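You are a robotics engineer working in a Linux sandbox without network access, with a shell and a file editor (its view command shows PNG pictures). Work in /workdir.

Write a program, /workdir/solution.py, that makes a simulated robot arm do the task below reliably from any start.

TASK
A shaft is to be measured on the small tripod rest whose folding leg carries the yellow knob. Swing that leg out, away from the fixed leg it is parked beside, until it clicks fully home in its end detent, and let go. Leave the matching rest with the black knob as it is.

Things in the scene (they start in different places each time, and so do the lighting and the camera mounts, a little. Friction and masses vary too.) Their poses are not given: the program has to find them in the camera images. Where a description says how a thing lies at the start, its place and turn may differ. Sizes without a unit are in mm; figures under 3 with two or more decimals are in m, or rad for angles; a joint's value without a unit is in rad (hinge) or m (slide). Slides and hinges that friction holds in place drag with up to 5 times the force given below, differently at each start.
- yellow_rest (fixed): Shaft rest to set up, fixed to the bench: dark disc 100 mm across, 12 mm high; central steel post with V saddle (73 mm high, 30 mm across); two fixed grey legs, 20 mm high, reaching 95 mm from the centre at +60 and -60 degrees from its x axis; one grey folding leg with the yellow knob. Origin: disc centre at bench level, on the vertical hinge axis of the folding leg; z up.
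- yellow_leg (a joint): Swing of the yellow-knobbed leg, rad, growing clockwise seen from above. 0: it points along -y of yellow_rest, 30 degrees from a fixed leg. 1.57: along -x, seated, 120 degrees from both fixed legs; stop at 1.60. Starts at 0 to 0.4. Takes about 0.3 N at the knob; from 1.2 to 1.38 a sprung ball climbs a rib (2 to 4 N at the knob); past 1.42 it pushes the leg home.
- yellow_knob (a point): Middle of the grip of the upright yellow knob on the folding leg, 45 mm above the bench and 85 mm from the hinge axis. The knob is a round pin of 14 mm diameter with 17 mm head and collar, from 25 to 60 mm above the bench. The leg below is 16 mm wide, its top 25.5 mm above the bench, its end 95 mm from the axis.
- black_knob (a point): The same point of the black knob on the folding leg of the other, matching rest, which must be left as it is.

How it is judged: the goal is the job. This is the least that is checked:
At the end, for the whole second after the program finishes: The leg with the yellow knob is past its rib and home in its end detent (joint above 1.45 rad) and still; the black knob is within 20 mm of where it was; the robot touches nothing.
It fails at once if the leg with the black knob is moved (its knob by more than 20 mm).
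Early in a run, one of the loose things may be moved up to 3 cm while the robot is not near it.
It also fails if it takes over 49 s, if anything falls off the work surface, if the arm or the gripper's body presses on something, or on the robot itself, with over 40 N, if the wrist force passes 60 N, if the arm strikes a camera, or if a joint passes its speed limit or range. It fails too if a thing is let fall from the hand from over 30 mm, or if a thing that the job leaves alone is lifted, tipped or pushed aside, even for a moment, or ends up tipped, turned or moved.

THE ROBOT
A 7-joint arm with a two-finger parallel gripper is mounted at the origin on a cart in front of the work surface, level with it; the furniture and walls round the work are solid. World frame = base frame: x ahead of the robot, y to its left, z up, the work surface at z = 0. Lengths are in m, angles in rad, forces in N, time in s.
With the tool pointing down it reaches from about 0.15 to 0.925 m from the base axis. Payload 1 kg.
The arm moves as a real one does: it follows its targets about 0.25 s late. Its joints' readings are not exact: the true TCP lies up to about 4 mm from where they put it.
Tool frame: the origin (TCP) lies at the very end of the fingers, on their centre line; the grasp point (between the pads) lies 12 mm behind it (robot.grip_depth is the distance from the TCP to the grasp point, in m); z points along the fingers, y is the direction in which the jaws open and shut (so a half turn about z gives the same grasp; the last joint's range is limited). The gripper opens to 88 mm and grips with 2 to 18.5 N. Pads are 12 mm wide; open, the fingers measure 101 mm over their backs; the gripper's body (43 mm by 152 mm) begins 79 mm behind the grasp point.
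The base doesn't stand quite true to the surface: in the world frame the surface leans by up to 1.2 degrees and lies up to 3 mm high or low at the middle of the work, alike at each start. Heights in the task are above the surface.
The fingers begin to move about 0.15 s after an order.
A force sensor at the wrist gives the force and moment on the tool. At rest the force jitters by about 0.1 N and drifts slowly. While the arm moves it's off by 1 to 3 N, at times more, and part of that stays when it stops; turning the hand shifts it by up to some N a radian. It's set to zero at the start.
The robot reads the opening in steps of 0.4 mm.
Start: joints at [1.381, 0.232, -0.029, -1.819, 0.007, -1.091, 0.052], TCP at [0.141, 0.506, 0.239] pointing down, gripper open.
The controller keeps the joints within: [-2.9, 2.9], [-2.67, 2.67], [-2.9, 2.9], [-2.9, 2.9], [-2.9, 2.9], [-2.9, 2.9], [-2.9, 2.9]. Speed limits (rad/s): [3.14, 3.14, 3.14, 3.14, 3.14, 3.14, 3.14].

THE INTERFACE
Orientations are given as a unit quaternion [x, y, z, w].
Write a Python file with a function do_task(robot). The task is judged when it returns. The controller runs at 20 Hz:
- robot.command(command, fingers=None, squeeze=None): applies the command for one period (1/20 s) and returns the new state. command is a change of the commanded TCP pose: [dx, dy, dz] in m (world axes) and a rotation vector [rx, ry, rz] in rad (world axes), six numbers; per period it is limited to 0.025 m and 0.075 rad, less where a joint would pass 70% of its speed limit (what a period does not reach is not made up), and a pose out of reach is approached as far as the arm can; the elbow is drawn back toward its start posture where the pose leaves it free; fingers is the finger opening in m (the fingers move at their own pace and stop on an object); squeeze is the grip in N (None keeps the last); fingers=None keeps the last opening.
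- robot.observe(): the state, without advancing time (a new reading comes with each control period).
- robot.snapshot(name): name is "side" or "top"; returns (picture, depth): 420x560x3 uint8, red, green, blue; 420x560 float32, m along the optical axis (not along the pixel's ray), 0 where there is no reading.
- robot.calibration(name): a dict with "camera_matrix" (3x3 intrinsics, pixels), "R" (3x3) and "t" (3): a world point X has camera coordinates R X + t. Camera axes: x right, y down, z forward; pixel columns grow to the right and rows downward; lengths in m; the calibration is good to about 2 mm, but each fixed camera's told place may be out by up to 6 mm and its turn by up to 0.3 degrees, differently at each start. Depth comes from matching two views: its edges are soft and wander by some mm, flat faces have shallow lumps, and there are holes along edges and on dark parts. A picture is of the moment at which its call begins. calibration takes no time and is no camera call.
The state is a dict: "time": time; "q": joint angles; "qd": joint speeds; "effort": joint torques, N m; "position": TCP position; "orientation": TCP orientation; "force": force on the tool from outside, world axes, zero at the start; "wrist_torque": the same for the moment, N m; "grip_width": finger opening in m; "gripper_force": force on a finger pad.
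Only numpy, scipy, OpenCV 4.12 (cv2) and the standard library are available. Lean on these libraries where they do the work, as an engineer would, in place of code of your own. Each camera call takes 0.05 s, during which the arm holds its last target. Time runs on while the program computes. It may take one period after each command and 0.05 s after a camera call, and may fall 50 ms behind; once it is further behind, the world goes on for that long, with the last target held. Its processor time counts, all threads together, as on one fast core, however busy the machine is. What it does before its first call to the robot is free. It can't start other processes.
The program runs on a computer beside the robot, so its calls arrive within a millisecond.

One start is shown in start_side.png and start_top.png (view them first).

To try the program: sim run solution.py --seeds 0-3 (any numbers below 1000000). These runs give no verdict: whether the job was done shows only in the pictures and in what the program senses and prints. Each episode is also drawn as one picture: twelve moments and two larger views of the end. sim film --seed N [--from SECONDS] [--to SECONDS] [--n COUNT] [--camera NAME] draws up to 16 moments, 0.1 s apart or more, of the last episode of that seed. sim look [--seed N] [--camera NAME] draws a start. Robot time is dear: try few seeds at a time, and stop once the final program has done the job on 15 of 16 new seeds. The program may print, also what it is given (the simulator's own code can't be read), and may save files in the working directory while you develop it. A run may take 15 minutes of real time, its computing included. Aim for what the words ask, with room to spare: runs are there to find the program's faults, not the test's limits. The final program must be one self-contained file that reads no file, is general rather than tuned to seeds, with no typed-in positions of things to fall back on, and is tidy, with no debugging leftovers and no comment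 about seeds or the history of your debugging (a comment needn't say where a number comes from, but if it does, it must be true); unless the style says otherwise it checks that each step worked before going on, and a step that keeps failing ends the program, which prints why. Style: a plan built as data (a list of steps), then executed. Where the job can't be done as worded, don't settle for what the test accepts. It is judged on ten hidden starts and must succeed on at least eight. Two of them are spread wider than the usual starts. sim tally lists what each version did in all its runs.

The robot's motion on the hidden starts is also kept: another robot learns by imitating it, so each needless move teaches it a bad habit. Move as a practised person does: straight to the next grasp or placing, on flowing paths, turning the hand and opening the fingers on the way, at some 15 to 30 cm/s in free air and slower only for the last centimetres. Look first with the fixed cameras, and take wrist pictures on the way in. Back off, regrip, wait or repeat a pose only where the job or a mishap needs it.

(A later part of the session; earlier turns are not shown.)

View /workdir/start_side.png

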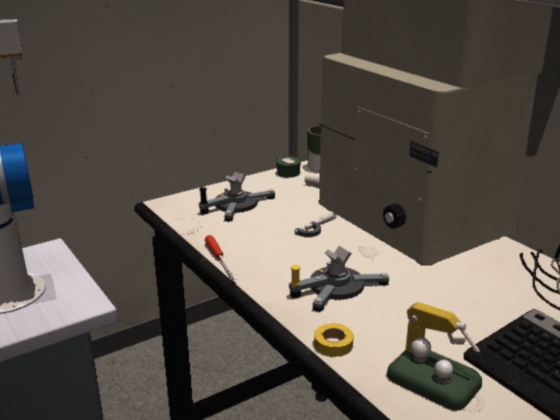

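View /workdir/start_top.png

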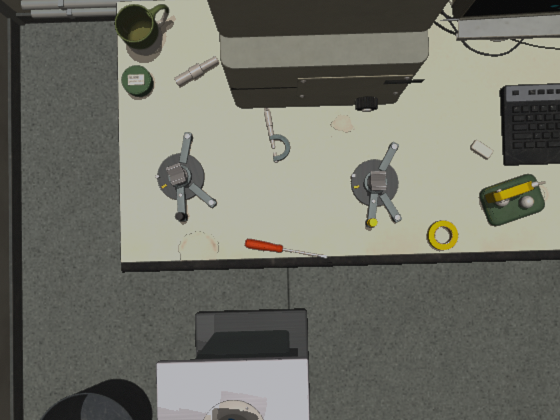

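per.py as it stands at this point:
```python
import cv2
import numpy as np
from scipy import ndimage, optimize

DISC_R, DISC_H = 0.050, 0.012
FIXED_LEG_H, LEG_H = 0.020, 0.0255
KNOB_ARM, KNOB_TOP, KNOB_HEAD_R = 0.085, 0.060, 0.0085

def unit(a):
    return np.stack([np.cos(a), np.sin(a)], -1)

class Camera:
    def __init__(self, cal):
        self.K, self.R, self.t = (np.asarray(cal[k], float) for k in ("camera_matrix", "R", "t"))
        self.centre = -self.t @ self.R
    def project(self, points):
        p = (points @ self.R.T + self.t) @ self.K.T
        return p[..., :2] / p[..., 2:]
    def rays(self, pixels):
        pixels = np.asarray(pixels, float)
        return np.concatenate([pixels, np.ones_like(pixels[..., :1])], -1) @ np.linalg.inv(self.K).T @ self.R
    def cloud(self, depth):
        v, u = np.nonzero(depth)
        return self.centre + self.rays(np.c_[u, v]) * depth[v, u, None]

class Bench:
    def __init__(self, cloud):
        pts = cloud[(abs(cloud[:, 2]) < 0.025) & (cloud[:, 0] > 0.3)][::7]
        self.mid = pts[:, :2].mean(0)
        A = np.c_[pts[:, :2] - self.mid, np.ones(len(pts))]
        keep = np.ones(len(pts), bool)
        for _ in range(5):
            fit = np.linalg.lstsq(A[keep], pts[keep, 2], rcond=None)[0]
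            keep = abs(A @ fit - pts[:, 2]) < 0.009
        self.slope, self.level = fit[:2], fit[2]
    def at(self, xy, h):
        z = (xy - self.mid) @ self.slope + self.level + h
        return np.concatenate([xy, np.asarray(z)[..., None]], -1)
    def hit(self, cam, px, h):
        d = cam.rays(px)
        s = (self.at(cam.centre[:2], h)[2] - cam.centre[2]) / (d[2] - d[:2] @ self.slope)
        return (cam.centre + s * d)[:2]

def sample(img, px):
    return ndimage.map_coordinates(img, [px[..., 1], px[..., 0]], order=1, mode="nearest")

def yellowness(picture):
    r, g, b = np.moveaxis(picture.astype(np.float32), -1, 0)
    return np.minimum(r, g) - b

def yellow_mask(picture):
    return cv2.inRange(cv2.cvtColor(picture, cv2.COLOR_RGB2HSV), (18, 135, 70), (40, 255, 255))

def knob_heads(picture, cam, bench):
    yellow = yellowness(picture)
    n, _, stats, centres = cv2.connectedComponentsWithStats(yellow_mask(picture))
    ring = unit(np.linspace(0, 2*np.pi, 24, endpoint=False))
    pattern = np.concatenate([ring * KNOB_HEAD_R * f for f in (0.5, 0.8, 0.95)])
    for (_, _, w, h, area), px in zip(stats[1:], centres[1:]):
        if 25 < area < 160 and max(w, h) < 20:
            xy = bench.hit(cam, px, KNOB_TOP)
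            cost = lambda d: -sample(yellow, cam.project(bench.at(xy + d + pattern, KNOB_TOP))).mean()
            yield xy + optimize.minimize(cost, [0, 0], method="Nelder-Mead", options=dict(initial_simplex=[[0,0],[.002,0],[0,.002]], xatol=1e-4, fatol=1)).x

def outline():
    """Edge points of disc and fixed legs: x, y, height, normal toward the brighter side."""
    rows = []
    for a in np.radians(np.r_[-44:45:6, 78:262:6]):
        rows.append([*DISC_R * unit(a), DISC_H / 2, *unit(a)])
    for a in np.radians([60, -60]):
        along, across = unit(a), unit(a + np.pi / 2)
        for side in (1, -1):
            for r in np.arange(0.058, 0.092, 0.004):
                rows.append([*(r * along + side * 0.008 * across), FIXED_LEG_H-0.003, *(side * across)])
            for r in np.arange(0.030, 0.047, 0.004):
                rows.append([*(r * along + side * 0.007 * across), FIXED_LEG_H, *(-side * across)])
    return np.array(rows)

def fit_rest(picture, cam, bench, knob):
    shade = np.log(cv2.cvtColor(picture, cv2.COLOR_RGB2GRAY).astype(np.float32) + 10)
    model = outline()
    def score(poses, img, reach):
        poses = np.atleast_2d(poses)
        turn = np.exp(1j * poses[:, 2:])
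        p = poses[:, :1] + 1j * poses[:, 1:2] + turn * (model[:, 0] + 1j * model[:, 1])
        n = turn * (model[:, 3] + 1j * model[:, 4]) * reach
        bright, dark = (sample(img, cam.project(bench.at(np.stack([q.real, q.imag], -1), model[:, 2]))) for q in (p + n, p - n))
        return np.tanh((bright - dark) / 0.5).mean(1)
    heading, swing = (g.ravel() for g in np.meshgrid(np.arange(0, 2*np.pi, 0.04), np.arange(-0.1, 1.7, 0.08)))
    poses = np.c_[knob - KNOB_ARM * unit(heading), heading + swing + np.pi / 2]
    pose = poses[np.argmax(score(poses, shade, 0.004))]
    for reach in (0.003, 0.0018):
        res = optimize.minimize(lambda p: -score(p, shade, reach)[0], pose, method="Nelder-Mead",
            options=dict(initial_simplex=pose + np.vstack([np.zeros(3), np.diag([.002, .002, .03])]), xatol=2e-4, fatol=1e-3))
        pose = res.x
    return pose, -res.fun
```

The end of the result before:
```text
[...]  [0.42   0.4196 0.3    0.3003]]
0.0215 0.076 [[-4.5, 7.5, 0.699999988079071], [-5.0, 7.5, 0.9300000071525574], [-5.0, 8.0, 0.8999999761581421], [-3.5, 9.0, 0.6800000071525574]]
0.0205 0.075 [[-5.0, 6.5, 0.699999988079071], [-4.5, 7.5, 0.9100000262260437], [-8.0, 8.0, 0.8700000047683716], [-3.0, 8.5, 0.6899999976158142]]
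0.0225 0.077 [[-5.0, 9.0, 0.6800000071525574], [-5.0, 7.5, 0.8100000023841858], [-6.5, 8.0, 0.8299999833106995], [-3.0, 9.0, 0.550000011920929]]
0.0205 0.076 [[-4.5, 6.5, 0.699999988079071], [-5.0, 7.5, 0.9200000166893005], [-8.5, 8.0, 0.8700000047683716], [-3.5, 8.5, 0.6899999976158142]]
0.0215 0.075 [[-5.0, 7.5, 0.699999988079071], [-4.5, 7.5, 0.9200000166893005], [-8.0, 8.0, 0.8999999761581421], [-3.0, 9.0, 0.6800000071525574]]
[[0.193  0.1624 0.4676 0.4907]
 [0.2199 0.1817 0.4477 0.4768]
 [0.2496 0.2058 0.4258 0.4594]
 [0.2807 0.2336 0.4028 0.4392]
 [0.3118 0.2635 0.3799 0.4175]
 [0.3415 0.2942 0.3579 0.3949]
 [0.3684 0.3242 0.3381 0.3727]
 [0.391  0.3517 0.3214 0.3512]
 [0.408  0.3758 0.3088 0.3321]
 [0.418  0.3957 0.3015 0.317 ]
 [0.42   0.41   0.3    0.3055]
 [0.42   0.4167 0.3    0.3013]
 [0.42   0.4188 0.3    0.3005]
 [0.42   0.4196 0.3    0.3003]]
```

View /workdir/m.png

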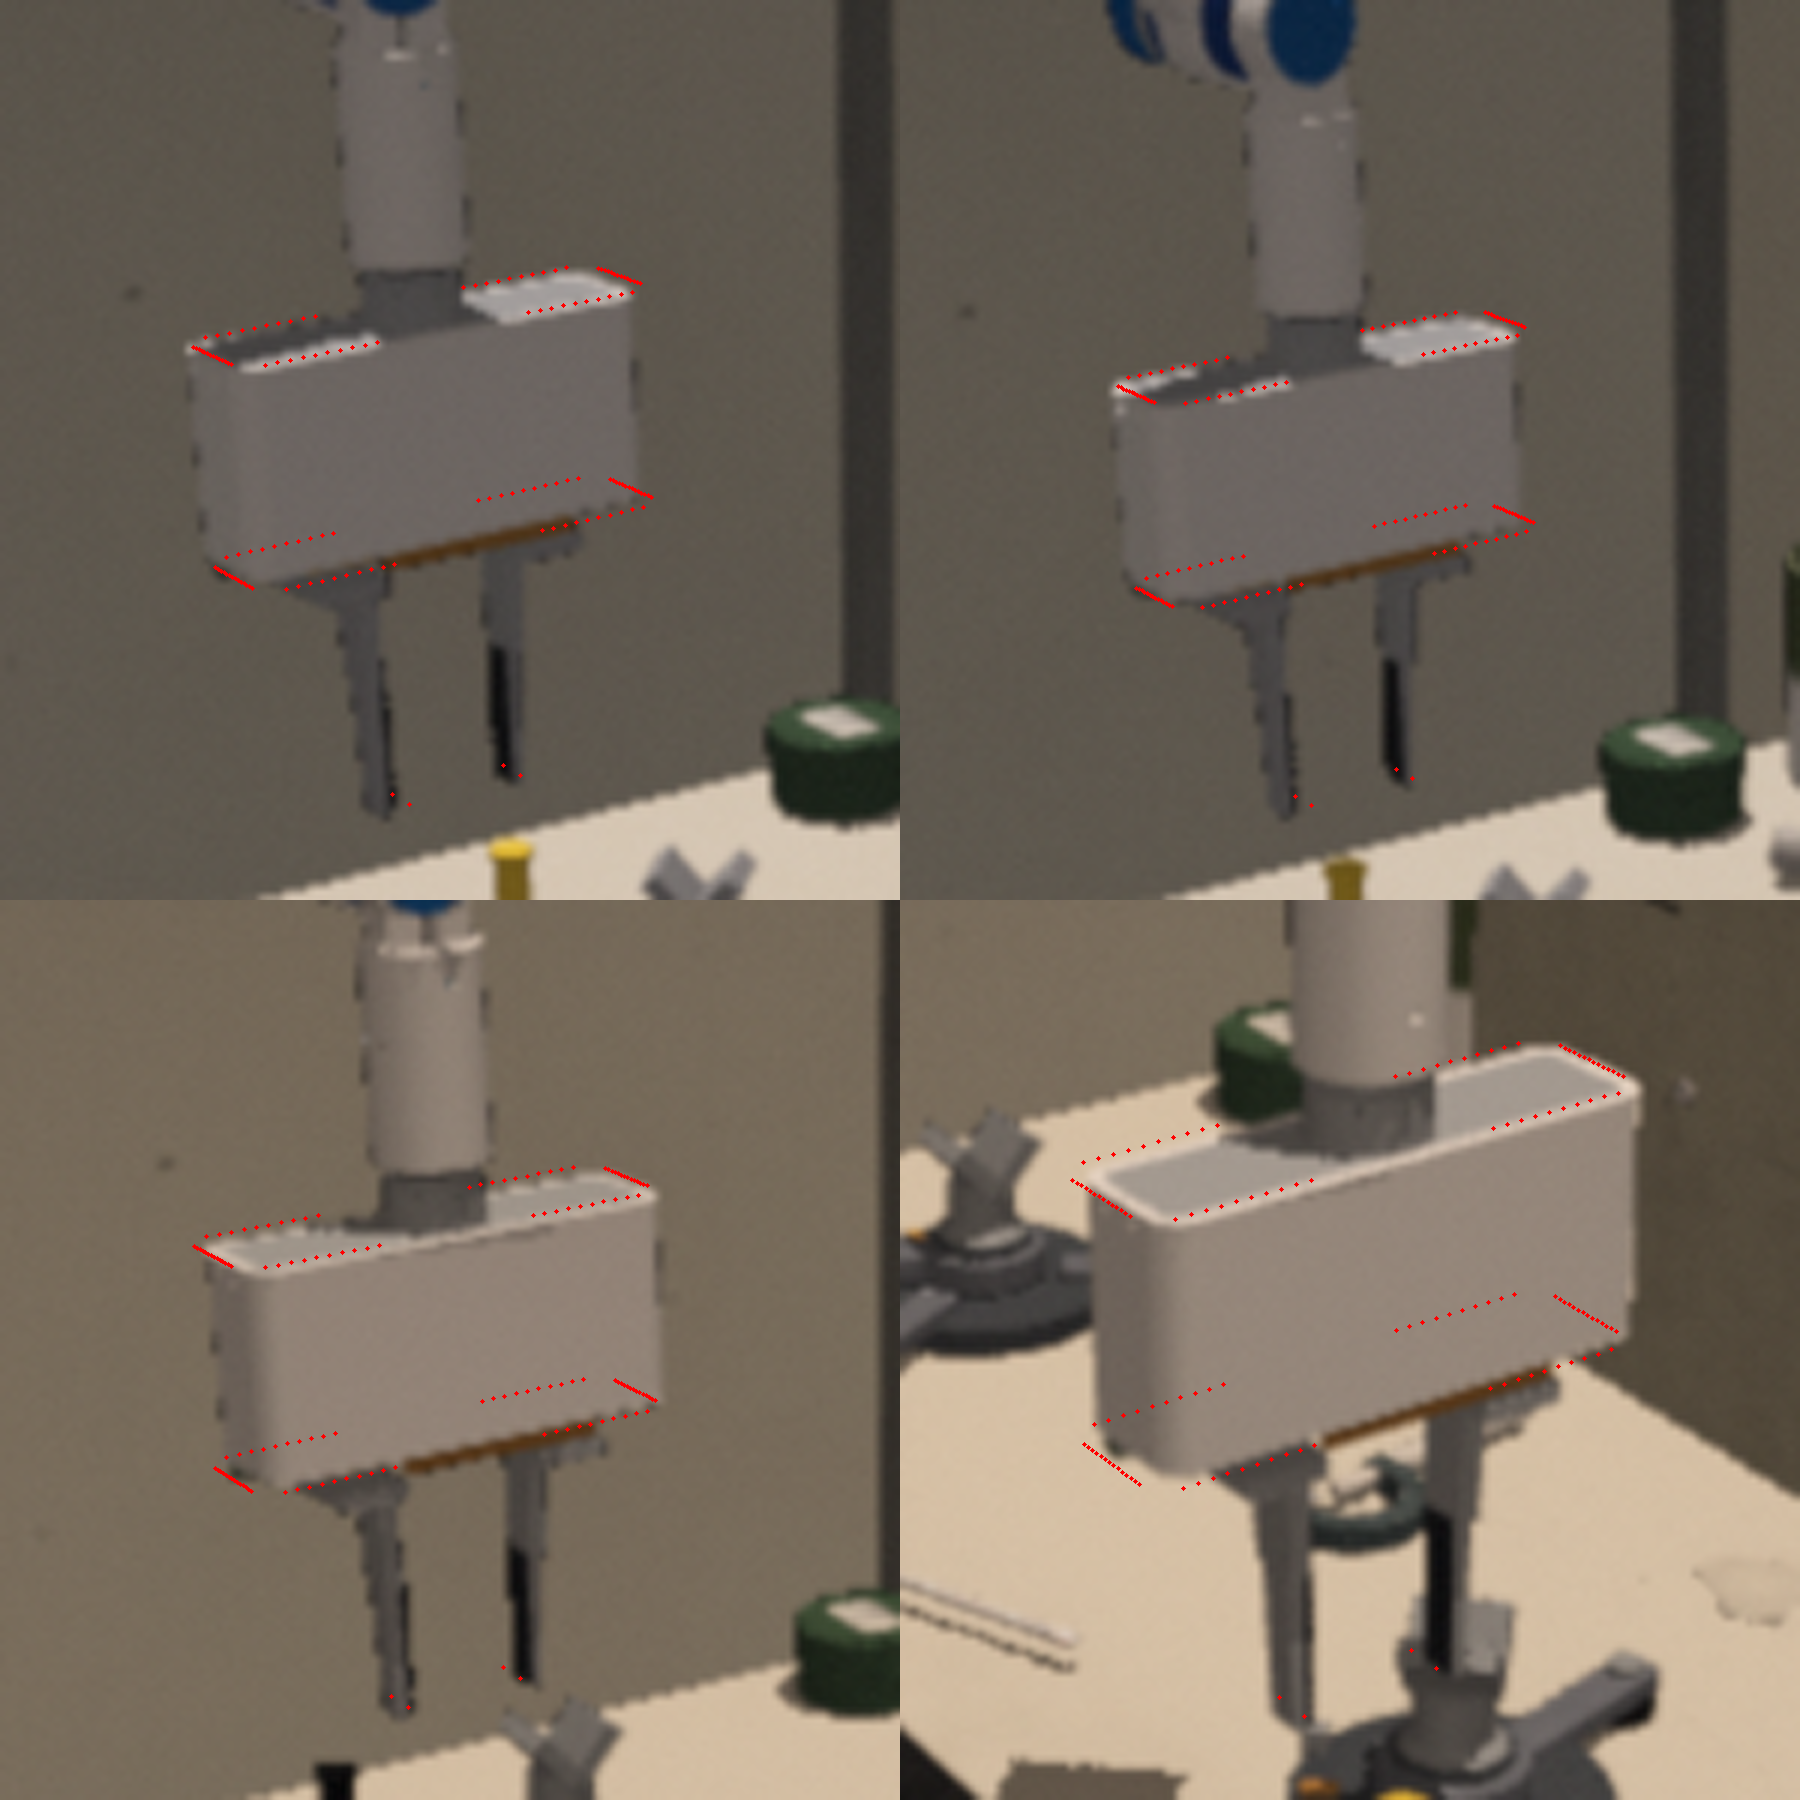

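```bash
cd /workdir; cat > v6.py <<'E'
from per import *
import pickle,glob
d=pickle.load(open(sorted(glob.glob('data/*'))[0],'rb'))
for n in('top','side'):
  C=Camera(d[n+'_cal']).cloud(d[n][0][1]);C=C[(C[:,0]>.55)&(C[:,0]<.9)&(C[:,1]>-.48)&(C[:,1]<.15)]
  for z in np.arange(.06,.6,.03):
    T=C[(C[:,2]>z)&(C[:,2]<z+.03)]
    if len(T)>20:print(n,round(z,2),len(T),np.percentile(T[:,0],[1,10]).round(3),np.percentile(T[:,1],[1,99]).round(3))
E
python3 v6.py
```

View /workdir/pics/film_18_0.png

```text
top 0.06 587 [0.659 0.666] [-0.405  0.149]
top 0.09 571 [0.665 0.677] [-0.364 -0.032]
top 0.12 501 [0.675 0.679] [-0.359 -0.035]
top 0.15 533 [0.675 0.68 ] [-0.353 -0.037]
top 0.18 561 [0.677 0.68 ] [-0.351 -0.038]
top 0.21 582 [0.678 0.68 ] [-0.357 -0.041]
top 0.24 775 [0.68  0.681] [-0.367 -0.042]
top 0.27 724 [0.681 0.682] [-0.368 -0.031]
top 0.3 1628 [0.681 0.684] [-0.361 -0.034]
top 0.33 5914 [0.686 0.693] [-0.35  -0.039]
top 0.36 1157 [0.731 0.733] [-0.364 -0.038]
top 0.39 1296 [0.731 0.734] [-0.362 -0.042]
top 0.42 1430 [0.732 0.734] [-0.36  -0.041]
top 0.45 1554 [0.679 0.734] [-0.442 -0.041]
top 0.48 2443 [0.673 0.677] [-0.476 -0.042]
top 0.51 2625 [0.676 0.687] [-0.474 -0.048]
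top 0.54 799 [0.688 0.689] [-0.478 -0.065]
top 0.57 829 [0.687 0.688] [-0.478 -0.356]
top 0.6 1475 [0.687 0.69 ] [-0.479 -0.357]
side 0.06 2524 [0.65  0.672] [-0.366 -0.008]
side 0.09 2846 [0.651 0.67 ] [-0.368 -0.037]
side 0.12 2869 [0.672 0.675] [-0.366 -0.027]
side 0.15 2886 [0.671 0.674] [-0.365 -0.003]
side 0.18 2903 [0.669 0.672] [-0.365 -0.042]
side 0.21 3087 [0.669 0.672] [-0.366 -0.051]
side 0.24 3131 [0.669 0.673] [-0.365 -0.053]
side 0.27 3224 [0.671 0.675] [-0.366 -0.054]
side 0.3 3305 [0.673 0.676] [-0.365 -0.055]
side 0.33 4332 [0.675 0.679] [-0.373 -0.037]
side 0.36 3242 [0.723 0.726] [-0.375 -0.044]
side 0.39 3344 [0.725 0.728] [-0.375 -0.048]
side 0.42 3465 [0.723 0.727] [-0.377 -0.047]
side 0.45 2601 [0.724 0.729] [-0.388 -0.101]
side 0.48 218 [0.729 0.731] [-0.41  -0.316]
```

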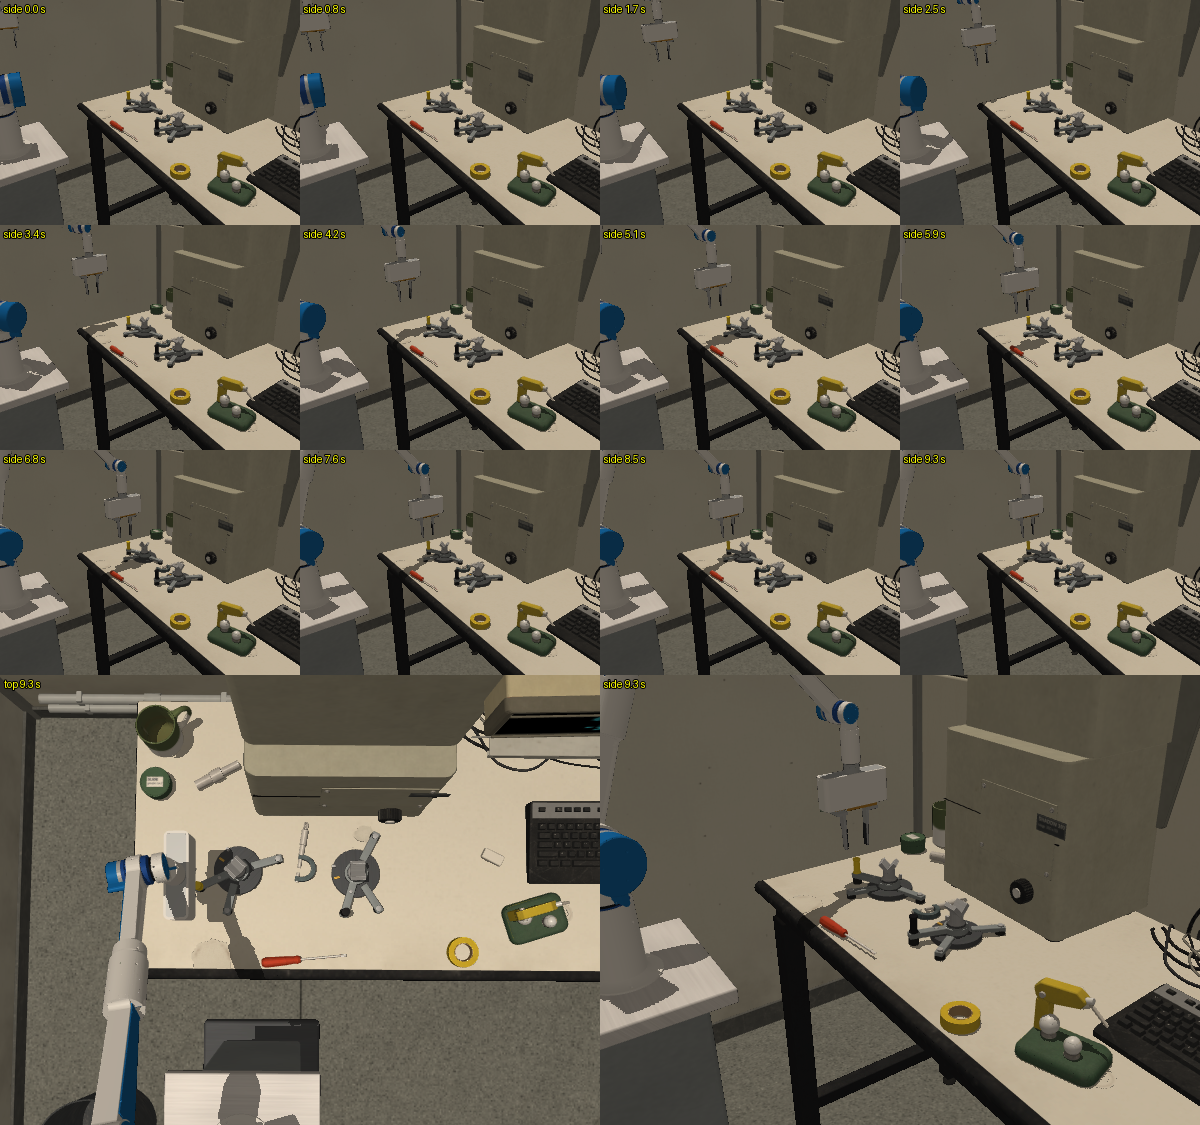

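```bash
cd /workdir; cat > solution.py <<'E'
"""Swing the yellow-knobbed leg of a tripod rest out into its end detent.

The top camera gives the pose of the rest. On the way in it also sees the
gripper's body, which tells how far its view is shifted from the arm's own
readings. The hand grips the knob from above and turns with the leg about the
hinge. The side camera confirms the result once the hand has let go.
"""
from collections import Counter, deque, namedtuple
from itertools import product

import cv2
import numpy as np
from scipy import ndimage, optimize
from scipy.spatial import cKDTree
from scipy.spatial.transform import Rotation, Slerp

# The rest (m, rad).
DISC_RADIUS, DISC_HEIGHT, FIXED_LEG_HEIGHT = 0.050, 0.012, 0.020
KNOB_ARM, KNOB_TOP, KNOB_HEAD_RADIUS = 0.085, 0.060, 0.0085
SEATED, HOME_FROM = 1.57, 1.46

# The hand (m, rad); heights are measured from the fingertips.
BODY_HALF_WIDTH, BODY_HALF_LENGTH, BODY_BOTTOM, BODY_TOP = 0.0215, 0.076, 0.091, 0.164
WRIST_HEIGHT, WRIST_AHEAD, WRIST_LEFT, WRIST_RIGHT = 0.29, 0.03, 0.08, 0.03
LAST_JOINT_LIMIT = 2.6

# The motion (m, rad, s, N); heights are those of the fingertips above the bench.
PERIOD = 0.05
TRAVEL_HEIGHT, GRIP_HEIGHT, CLEAR_HEIGHT = 0.135, 0.038, 0.11
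TRAVEL_SPEED, SWING_SPEED, CREEP_SPEED, TURN_RATE, ACCELERATION = 0.28, 0.085, 0.03, 1.1, 0.7
OPENING, SQUEEZE = 0.042, 14.0
CLEARANCE = 0.028
BUMP_FORCE, JAM_FORCE = 10.0, 22.0
TRIES = 3
UP = np.array([0.0, 0.0, 1.0])


class StepFailed(Exception):
    """A step did not have the effect it should have."""


def unit(angle):
    return np.stack([np.cos(angle), np.sin(angle)], -1)


def bearing(vector):
    return np.arctan2(vector[..., 1], vector[..., 0])


def wrap(angle):
    return (angle + np.pi) % (2 * np.pi) - np.pi


def grid(*axes):
    return np.array(list(product(*axes)))


# ---------------------------------------------------------------- seeing

class Camera:
    def __init__(self, calibration):
        self.K, self.R, self.t = (np.asarray(calibration[k], float) for k in ("camera_matrix", "R", "t"))
        self.centre = -self.t @ self.R

    def project(self, points):
        p = (points @ self.R.T + self.t) @ self.K.T
        return p[..., :2] / p[..., 2:]

    def rays(self, pixels):
        return np.insert(np.asarray(pixels, float), 2, 1.0, axis=-1) @ np.linalg.inv(self.K).T @ self.R

    def cloud(self, depth):
        rows, columns = np.nonzero(depth)
        return self.centre + self.rays(np.c_[columns, rows]) * depth[rows, columns, None]


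class Bench:
    """The work surface. Depth gives its lean, but is too biased to improve on z = 0 at its middle."""

    def __init__(self, cloud):
        points = cloud[(abs(cloud[:, 2]) < 0.03) & (cloud[:, 0] > 0.3)][::7]
        if len(points) < 500:
            raise StepFailed("the top camera does not show the bench")
        self.middle = points[:, :2].mean(0)
        terms = np.c_[points[:, :2] - self.middle, np.ones(len(points))]
        flat = np.ones(len(points), bool)
        for _ in range(5):
            plane = np.linalg.lstsq(terms[flat], points[flat, 2], rcond=None)[0]
            flat = abs(terms @ plane - points[:, 2]) < 0.009
        self.slope = plane[:2]

    def above(self, xy, height):
        z = (xy - self.middle) @ self.slope + height
        return np.concatenate([xy, np.asarray(z)[..., None]], -1)

    def seen_at(self, camera, pixel, height):
        """Where the pixel's ray passes the given height above the bench."""
        ray = camera.rays(pixel)
        drop = self.above(camera.centre[:2], height)[2] - camera.centre[2]
        return (camera.centre + ray * drop / (ray[2] - ray[:2] @ self.slope))[:2]


class Rest(namedtuple("Rest", "hinge yaw")):
    def heading(self, swing):
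        return self.yaw - np.pi / 2 - swing

    def knob(self, swing):
        return self.hinge + KNOB_ARM * unit(self.heading(swing))

    def swing(self, xy):
        return wrap(self.heading(0.0) - bearing(xy - self.hinge))


def sample(image, pixels):
    return ndimage.map_coordinates(image, [pixels[..., 1], pixels[..., 0]], order=1, mode="nearest")


def grey(picture):
    return cv2.cvtColor(picture, cv2.COLOR_RGB2GRAY).astype(np.float32)


def yellowness(picture):
    red, green, blue = cv2.split(picture.astype(np.float32))
    return np.minimum(red, green) - blue


def climb(score, start, steps):
    """The local maximum of a score: its place and its value."""
    simplex = start + np.vstack([np.zeros(len(steps)), np.diag(steps)])
    best = optimize.minimize(lambda x: -score(x), start, method="Nelder-Mead",
                             options=dict(initial_simplex=simplex, xatol=2e-4, fatol=np.inf))
    return best.x, -best.fun


def knob_candidates(picture, camera, bench):
    """Centres of the yellow patches in the top picture that have the size of the knob's head."""
    mask = cv2.inRange(cv2.cvtColor(picture, cv2.COLOR_RGB2HSV), (18, 125, 60), (40, 255, 255))
    _, _, stats, centres = cv2.connectedComponentsWithStats(mask)
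    yellow = yellowness(picture)
    ring = KNOB_HEAD_RADIUS * unit(np.linspace(0, 2 * np.pi, 24, endpoint=False))
    head = np.vstack([0.5 * ring, 0.8 * ring, 0.95 * ring])

    def score(xy):
        return sample(yellow, camera.project(bench.above(xy + head, KNOB_TOP))).mean()

    return [climb(score, bench.seen_at(camera, pixel, KNOB_TOP), [0.002, 0.002])[0]
            for (_, _, width, height, area), pixel in zip(stats[1:], centres[1:])
            if 25 < area < 170 and max(width, height) < 22]


def rest_edges():
    """Edges of the disc and fixed legs: points and dark-to-bright normals (both complex), heights."""
    edges = [(DISC_RADIUS * n, n, DISC_HEIGHT / 2) for n in np.exp(1j * np.radians(np.r_[-44:45:6, 78:262:6]))]
    for along, side in product(np.exp(1j * np.radians([60, -60])), (1j, -1j)):
        across = side * along
        edges += [(r * along + 0.008 * across, across, FIXED_LEG_HEIGHT - 0.003)  # darker than the bench
                  for r in np.arange(0.058, 0.092, 0.004)]
        edges += [(r * along + 0.007 * across, -across, FIXED_LEG_HEIGHT)  # brighter than the disc
                  for r in np.arange(0.030, 0.047, 0.004)]
    return [np.array(column) for column in zip(*edges)]


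def fit_rest(picture, camera, bench, knob):
    """The rest that best explains the edges round a knob, and the quality of the match (up to 1)."""
    shade = np.log(grey(picture) + 10)
    points, normals, heights = rest_edges()

    def score(pose, reach):
        hinge, turn = pose[..., :1] + 1j * pose[..., 1:2], np.exp(1j * pose[..., 2:])
        bright, dark = (sample(shade, camera.project(bench.above(np.stack([p.real, p.imag], -1), heights)))
                        for p in (hinge + turn * (points + s * normals) for s in (reach, -reach)))
        return np.tanh(2 * (bright - dark)).mean(-1)

    heading, swing = grid(np.arange(0, 2 * np.pi, 0.04), np.arange(-0.08, 0.8, 0.08)).T
    poses = np.c_[knob - KNOB_ARM * unit(heading), heading + swing + np.pi / 2]
    pose = poses[np.argmax(score(poses, 0.004))]
    for reach in (0.003, 0.0018):
        pose, quality = climb(lambda p: score(p, reach), pose, [0.002, 0.002, 0.03])
    return Rest(pose[:2], pose[2]), quality


def knob_match(picture, camera, tops, shifts):
    """How well an upright yellow pin with its top at each point, moved by shifts (pixels), fits a side picture."""
    tint = yellowness(picture) / (grey(picture) + 20)
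    right = camera.R[0]
    inside = grid([-0.004, 0, 0.004], [-0.001, -0.005, -0.010]) @ [right, UP]
    outside = np.vstack([grid([-0.012, 0.012], [-0.001, -0.005, -0.010]),
                         grid([-0.004, 0, 0.004], [0.008])]) @ [right, UP]
    on, off = (sample(tint, camera.project(tops[..., None, :] + part) + shifts[..., None, :]).mean(-1)
               for part in (inside, outside))
    return on - off


def body_rim():
    """The straight parts of the rim of the gripper body's top face, in the tool frame: points and normals."""
    along = np.linspace(0.030, BODY_HALF_LENGTH - 0.010, 7)
    sides = [(s * BODY_HALF_WIDTH, y, -BODY_TOP, s, 0, 0) for s in (1, -1) for y in np.r_[along, -along]]
    ends = [(x, s * BODY_HALF_LENGTH, -BODY_TOP, 0, s, 0) for s in (1, -1) for x in np.linspace(-0.012, 0.012, 9)]
    return np.hsplit(np.array(sides + ends), 2)


class HandEye:
    """How far the top camera sees the hand from where the arm says it is, gathered over several pictures."""
    STEPS = np.arange(-0.020, 0.0201, 0.001)

    def __init__(self, camera):
        self.camera = camera
        self.shifts = grid(self.STEPS, self.STEPS, [0.0])
        self.evidence = np.zeros(len(self.shifts))
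        self.shift = np.zeros(3)

    def add(self, picture, state):
        turn = Rotation.from_quat(state["orientation"])
        points, normals = (turn.apply(part) for part in body_rim())
        points = points + state["position"] + self.shifts[:, None]
        image = grey(picture)
        step = np.tanh((sample(image, self.camera.project(points - 0.0012 * normals))
                        - sample(image, self.camera.project(points + 0.0012 * normals))) / 25)
        match = np.maximum(step, -0.5 * step).mean(1)  # the rim is bright unless it lies in shadow
        self.evidence = 0.7 * self.evidence + match
        if match.max() > 0.4:
            best = self.shifts[np.argmax(self.evidence)]
            near = np.linalg.norm(self.shifts - best, axis=1) < 0.0021
            weights = np.maximum(self.evidence - 0.85 * self.evidence.max(), 0)
            self.shift = np.average(self.shifts[near], axis=0, weights=weights[near])


# ---------------------------------------------------------------- moving

class Hold(namedtuple("Hold", "twist lean")):
    """How the hand sits on the knob: the jaw axis' angle from the leg, and the lean about that axis."""

    def orientation(self, heading):
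        return Rotation.from_euler("z", heading + self.twist + np.pi / 2) \
            * Rotation.from_euler("y", self.lean) * Rotation.from_euler("x", np.pi)


def hand_clearance(hold, rest, swings, tips, obstacles):
    """The least distance of the gripper's body and the wrist from the obstacles during the swing."""
    body = grid([-BODY_HALF_WIDTH, BODY_HALF_WIDTH], np.linspace(-BODY_HALF_LENGTH, BODY_HALF_LENGTH, 7),
                [-BODY_BOTTOM, -BODY_TOP])
    turns = hold.orientation(rest.heading(swings)).as_matrix()
    parts = [tips + turns @ point for point in body]
    wrists = tips - WRIST_HEIGHT * turns[:, :, 2]
    ahead = np.c_[unit(bearing(wrists)), np.zeros(len(wrists))]
    parts += [wrists + WRIST_AHEAD * ahead + side * np.cross(UP, ahead) for side in (WRIST_LEFT, 0, -WRIST_RIGHT)]
    return obstacles.query(np.vstack(parts), distance_upper_bound=2 * CLEARANCE)[0].min()


def choose_hold(rest, swings, tips, obstacles, state):
    """The hold nearest to upright with jaws along the leg that keeps clear, and within the last joint's range."""
    holds = sorted((Hold(*h) for h in grid(np.radians([0, 15, -15, 30, -30, 45]), np.radians([0, 8, -8, 16, -16, 24, -24]))),
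                   key=lambda h: abs(h.twist) + 2.5 * abs(h.lean))
    room = {}
    for hold in holds:
        room[hold] = hand_clearance(hold, rest, swings, tips, obstacles)
        if room[hold] >= CLEARANCE:
            break
    hold = max(room, key=room.get)
    if room[hold] < 0.3 * CLEARANCE:
        raise StepFailed("there is no room for the hand to swing the leg")

    def last_joint(h):
        """The farthest the last joint goes: it makes up for the base's turn and adds the hand's own."""
        jaws = bearing(Rotation.from_quat(state["orientation"]).apply([0, 1, 0]))
        turn = wrap(rest.heading(swings[0]) + h.twist - jaws) - (swings - swings[0])
        return abs(state["q"][6] + bearing(tips) - bearing(state["position"]) - turn).max(), abs(turn[0])

    twins = sorted([hold, Hold(hold.twist + np.pi, -hold.lean)], key=lambda h: last_joint(h)[1])
    return min(twins, key=lambda h: max(last_joint(h)[0], LAST_JOINT_LIMIT))


def timed(points, turns, top_speed, end_speed=CREEP_SPEED):
    """One pose per period along a finely sampled path: speeding up, cruising, then slowing toward the end."""
    lengths = np.linalg.norm(np.diff(points, axis=0), axis=1)
    done = np.cumsum(lengths) - lengths / 2
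    speeds = np.minimum.reduce([np.sqrt(2 * ACCELERATION * done), np.full_like(done, top_speed),
                                end_speed + 2.0 * (lengths.sum() - done)])
    angles = (turns[1:] * turns[:-1].inv()).magnitude()
    times = np.r_[0, np.cumsum(np.maximum(lengths / speeds, angles / TURN_RATE))]
    ticks = np.linspace(0, times[-1], int(np.ceil(times[-1] / PERIOD)) + 1)[1:]
    return np.transpose([np.interp(ticks, times, axis) for axis in points.T]), Slerp(times, turns)(ticks)


def swoop(start, corner, goal):
    """A path from start to goal by way of a rounded corner."""
    def toward(point, distance):
        return corner + (point - corner) * min(0.8, distance / max(np.linalg.norm(point - corner), 1e-6))

    entry, leave = toward(start, 0.09), toward(goal, 0.055)
    u = np.linspace(0, 1, 40, endpoint=False)[:, None]
    bend = (1 - u) ** 2 * entry + 2 * u * (1 - u) * corner + u ** 2 * leave
    return np.vstack([np.linspace(start, entry, 120, endpoint=False), bend, np.linspace(leave, goal, 40)])


class Arm:
    """Keeps track of the commanded pose, so that moves can be given as absolute poses."""

    def __init__(self, robot):
        self.robot = robot
        self.state = robot.observe()
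        self.position = np.array(self.state["position"], float)
        self.turn = Rotation.from_quat(self.state["orientation"])
        self.zero_force()

    def step(self, position=None, turn=None, **fingers):
        position = self.position if position is None else position
        turn = self.turn if turn is None else turn
        self.state = self.robot.command(np.r_[position - self.position, (turn * self.turn.inv()).as_rotvec()], **fingers)
        self.position, self.turn = position, turn

    def wait_until(self, condition, seconds, **fingers):
        for _ in range(round(seconds / PERIOD)):
            if condition():
                break
            self.step(**fingers)
        return condition()

    def zero_force(self):
        self.force_zero = np.array(self.state["force"], float)

    @property
    def force(self):
        return self.state["force"] - self.force_zero

    @property
    def lag(self):
        return np.linalg.norm(self.position - self.state["position"])

    @property
    def width(self):
        return self.state["grip_width"]


# ---------------------------------------------------------------- the job

class Job:
    """The steps of the job. Places are kept as the top camera sees them; eye.shift converts to the arm's."""

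    def __init__(self, robot):
        self.robot = robot
        self.top, self.side = (Camera(robot.calibration(name)) for name in ("top", "side"))
        self.eye = HandEye(self.top)
        self.arm = Arm(robot)
        self.bench = self.rest = self.swing = self.hold = self.side_shift = None

    def tips(self, swing, height=GRIP_HEIGHT):
        return self.bench.above(self.rest.knob(swing), height)

    def grip_pose(self, swing):
        """The TCP pose that puts the grasp point on the knob's axis."""
        turn = self.hold.orientation(self.rest.heading(swing))
        return self.tips(swing) + self.robot.grip_depth * (turn.apply(UP) + UP), turn

    def holding_knob(self):
        return 0.012 < self.arm.width < 0.020

    def give_way(self):
        """Sideways correction for one period that eases the force along the leg."""
        along = np.r_[unit(self.rest.heading(self.swing)), 0]
        force = self.arm.force @ along
        return along * np.clip(6e-5 * (force - np.clip(force, -1.5, 1.5)), -5e-4, 5e-4)

    def find_rest(self):
        picture, depth = self.robot.snapshot("top")
        side_picture, _ = self.robot.snapshot("side")
        cloud = self.top.cloud(depth)
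        self.bench = Bench(cloud)
        fits = [(*fit_rest(picture, self.top, self.bench, knob), knob)
                for knob in knob_candidates(picture, self.top, self.bench)]
        fits = [(rest, quality, knob) for rest, quality, knob in fits
                if quality > 0.33 and abs(np.linalg.norm(knob - rest.hinge) - KNOB_ARM) < 0.005]
        if not fits:
            raise StepFailed("the top camera shows no rest with a yellow knob")
        self.rest, _, knob = max(fits, key=lambda fit: fit[1])
        self.swing = self.rest.swing(knob)

        shifts = grid(*2 * [np.arange(-12, 12.1, 0.5)])
        self.side_shift = shifts[np.argmax(knob_match(side_picture, self.side, self.tips(self.swing, KNOB_TOP), shifts))]

        tall = cloud[(cloud[:, 2] > 0.10) & (np.linalg.norm(cloud[:, :2] - self.rest.hinge, axis=1) < 0.25)]
        swings = np.linspace(self.swing, SEATED, 9)
        self.hold = choose_hold(self.rest, swings, self.tips(swings), cKDTree(tall), self.arm.state)
        print(f"rest at {self.rest.hinge.round(3)}, leg at {self.swing:.2f} rad")

    def reach_knob(self):
        arm = self.arm
        goal, turn = self.grip_pose(self.swing)
        applied = self.eye.shift
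        path = swoop(arm.position + applied, goal + (TRAVEL_HEIGHT - GRIP_HEIGHT) * UP, goal)
        done = np.r_[0, np.cumsum(np.linalg.norm(np.diff(path, axis=0), axis=1))]
        share = np.clip(done / (done[-1] - 0.06), 0, 1)
        turns = Slerp([0, 1], Rotation.concatenate([arm.turn, turn]))(0.5 - 0.5 * np.cos(np.pi * share))
        looks = deque([0.26, 0.16, 0.085])  # distances from the goal at which the hand is photographed
        arm.zero_force()
        for point, turn in zip(*timed(path, turns, TRAVEL_SPEED)):
            if looks and np.linalg.norm(arm.state["position"] - goal) < looks[0]:
                looks.popleft()
                state = self.robot.observe()
                self.eye.add(self.robot.snapshot("top")[0], state)
            applied = applied + np.clip(self.eye.shift - applied, -0.0015, 0.0015)
            arm.step(point - applied, turn, fingers=OPENING)
            if np.linalg.norm(arm.force) > BUMP_FORCE:
                raise StepFailed("the hand touched something on its way to the knob")
        if not arm.wait_until(lambda: arm.lag < 0.004, 1.0):
            raise StepFailed("the hand did not arrive at the knob")

    def grip_knob(self):
        arm = self.arm
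        arm.zero_force()
        for _ in range(round(2.0 / PERIOD)):
            arm.step(arm.position + self.give_way(), fingers=0.0, squeeze=SQUEEZE)
            if arm.width < 0.020 and arm.state["gripper_force"] > 0.7 * SQUEEZE:
                break
        if not self.holding_knob():
            raise StepFailed(f"the fingers closed to {arm.width * 1000:.0f} mm, not on the knob")

    def swing_leg(self):
        arm = self.arm
        path, turns = self.grip_pose(np.linspace(self.swing, SEATED, 100))
        offset = arm.position - path[0]
        for point, turn in zip(*timed(path, turns, SWING_SPEED)):
            offset = offset + self.give_way()
            arm.step(point + offset, turn)
            self.swing = self.rest.swing((arm.state["position"] - offset - path[0] + self.tips(self.swing))[:2]) if False else self.rest.swing((arm.state["position"] - offset)[:2])
            if not self.holding_knob():
                raise StepFailed("the knob slipped from the fingers")
            if np.linalg.norm(arm.force) > JAM_FORCE:
                raise StepFailed(f"the leg jammed at {self.swing:.2f} rad")
        if not arm.wait_until(lambda: arm.lag < 0.002, 0.6):
            pass

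    def let_go(self):
        if not self.arm.wait_until(lambda: self.arm.width > 0.030, 1.5, fingers=OPENING):
            raise StepFailed("the fingers did not open")

    def withdraw(self):
        arm = self.arm
        goal = self.bench.above(arm.position[:2], CLEAR_HEIGHT)
        if goal[2] > arm.position[2] + 0.001:
            turns = Rotation.concatenate(40 * [arm.turn])
            for point, turn in zip(*timed(np.linspace(arm.position, goal, 40), turns, TRAVEL_SPEED, 0.1)):
                arm.step(point, turn)
        if not arm.wait_until(lambda: arm.state["position"][2] > goal[2] - 0.01, 1.0):
            raise StepFailed("the hand did not come clear of the knob")

    def find_leg(self):
        picture, _ = self.robot.snapshot("side")
        swings = np.arange(-0.1, 1.75, 0.01)
        match = knob_match(picture, self.side, self.tips(swings, KNOB_TOP), self.side_shift)
        if match.max() < 0.2:
            raise StepFailed("the side camera does not show the knob")
        self.swing = swings[np.argmax(match)]

    def confirm_home(self):
        self.find_leg()
        if self.swing < HOME_FROM:
            raise StepFailed(f"the leg stands at {self.swing:.2f} rad, short of its detent")
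        print(f"the leg is home, seen at {self.swing:.2f} rad")


# A step raises StepFailed if it did not work; its remedy is then carried out and the step tried again.
Step = namedtuple("Step", "action remedy")
REAPPROACH = [Job.let_go, Job.withdraw, Job.find_leg]
PLAN = [
    Step(Job.find_rest, []),
    Step(Job.reach_knob, REAPPROACH),
    Step(Job.grip_knob, REAPPROACH + [Job.reach_knob]),
    Step(Job.swing_leg, REAPPROACH + [Job.reach_knob, Job.grip_knob]),
    Step(Job.let_go, []),
    Step(Job.withdraw, []),
    Step(Job.find_leg, []),
    Step(Job.confirm_home, [Job.reach_knob, Job.grip_knob, Job.swing_leg, Job.let_go, Job.withdraw, Job.find_leg]),
]


def do_task(robot):
    job = Job(robot)
    remedies = dict(PLAN)
    queue = deque(step.action for step in PLAN)
    failures = Counter()
    while queue:
        action = queue.popleft()
        try:
            action(job)
        except StepFailed as reason:
            failures[action] += 1
            print(f"{action.__name__} failed: {reason}")
            if failures[action] == TRIES:
                print(f"giving up: {action.__name__} failed {TRIES} times")
                return
            queue.extendleft(reversed(remedies[action] + [action]))
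E
python3 - <<'E'
s=open('solution.py').read()
a=s.index("            self.swing = self.rest.swing((arm.state");b=s.index("\n",a)
s=s[:a]+'            self.swing = self.rest.swing((arm.state["position"] - offset)[:2])'+s[b:]
s=s.replace("""        self.find_leg()
        if self.swing < HOME""","        if self.swing < HOME")
open('solution.py','w').write(s)
E
cat > dbg_tail.py <<'E'

import pickle, os
_do = do_task
def do_task(robot):
    L=dict(log=[],shots=[],top_cal=robot.calibration('top'),side_cal=robot.calibration('side'))
    jobs=[];oi=Job.__init__
    def ni(self,r): oi(self,r);jobs.append(self)
    Job.__init__=ni
    class W:
        grip_depth=robot.grip_depth
        def calibration(s,n):return robot.calibration(n)
        def observe(s):return robot.observe()
        def snapshot(s,n):
            st=robot.observe();r=robot.snapshot(n);L['shots'].append((n,st,r));return r
        def command(s,c,**k):
            st=robot.command(c,**k);j=jobs[0];L['log'].append((np.array(c),j.arm.position+c[:3],st,j.swing,j.rest.heading(j.swing),j.arm.force_zero));return st
    oa=HandEye.add
    def na(self,p,st):
        e=self.evidence*.7;oa(self,p,st);m=self.evidence-e
        print('eye',round(st['time'],2),(self.shifts[m.argmax(),:2]*1e3).round(),m.max().round(2),(self.shift[:2]*1e3).round(1))
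    HandEye.add=na
    _do(W());j=jobs[0]
    Job.__init__=oi;HandEye.add=oa
    print('hold',np.degrees(j.hold).round(),'home',round(np.degrees(j.rest.yaw+np.pi)%360),'sideshift',j.side_shift,'q7',np.round([f(x[2]['q'][6] for x in L['log']) for f in(min,max)],2))
    L['rest']=tuple(j.rest)
    os.makedirs('d3',exist_ok=True);n=f"{int(j.rest.hinge[0]*1e3)}_{int(j.rest.hinge[1]*1e3)}";print(n)
    pickle.dump(L,open(f'd3/{n}.pkl','wb'))
E
cat > show.py <<'E'
import pickle,sys,numpy as np
L=pickle.load(open(f'd3/{sys.argv[1]}.pkl','rb'));pp=None
for c,p,st,sw,h,f0 in L['log']:
    f=st['force']-f0;r=np.array([np.cos(h),np.sin(h),0]);t=np.array([np.sin(h),-np.cos(h),0]);e=(p-st['position'])*1e3
    v=0 if pp is None else np.linalg.norm(st['position']-pp[0])/(st['time']-pp[1]);pp=st['position'],st['time']
    if st['time']>float(sys.argv[2]):print(f"{st['time']:.2f} z{st['position'][2]*1e3:5.0f} v{v:.2f} sw{sw:.2f} Fr{f@r:6.1f} Ft{f@t:6.1f} Fz{f[2]:5.1f} er{e@r:6.1f} et{e@t:6.1f} w{st['grip_width']*1e3:5.1f} g{st['gripper_force']:5.1f}")
E
cat solution.py dbg_tail.py > dbg.py; sim run dbg.py --seeds 0-1
```

```text
seed 0: ran (8.55 s, 0.05 s of it while the program computed)
  peaks (forces smoothed over 0.04 s; joint_speed as a share of its limit): {'wrist_N': 5.72, 'joint_speed': 0.26}
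  printed:
    rest at [0.569 0.012], leg at 0.39 rad
    eye 1.85 [4. 2.] 0.72 [3.9 2.7]
    eye 2.3 [3. 4.] 0.56 [3.9 2.7]
    eye 2.75 [4. 3.] 0.6 [3.8 2.8]
    the leg is home, seen at 1.58 rad
    hold [180.  -0.] home 46 sideshift [-2.5  2.5] q7 [-0.35  0.83]
    569_12
seed 1: ran (9.82 s, 0.07 s of it while the program computed)
  peaks (forces smoothed over 0.04 s; joint_speed as a share of its limit): {'wrist_N': 18.23, 'joint_speed': 0.33}
  printed:
    rest at [ 0.469 -0.302], leg at -0.01 rad
    eye 3.07 [-3.  9.] 0.67 [-3.3  8.5]
    eye 3.52 [-3.  8.] 0.73 [-3.1  8.1]
    eye 3.97 [-3.  8.] 0.73 [-3.1  8.3]
    the leg is home, seen at 1.52 rad
    hold [0. 0.] home 135 sideshift [7.5 3. ] q7 [-0.15  1.68]
    468_-302
seed 0 drawn, picture: /workdir/pics/film_20_0.png
seed 1 drawn, picture: /workdir/pics/film_20_1.png
2 run
```

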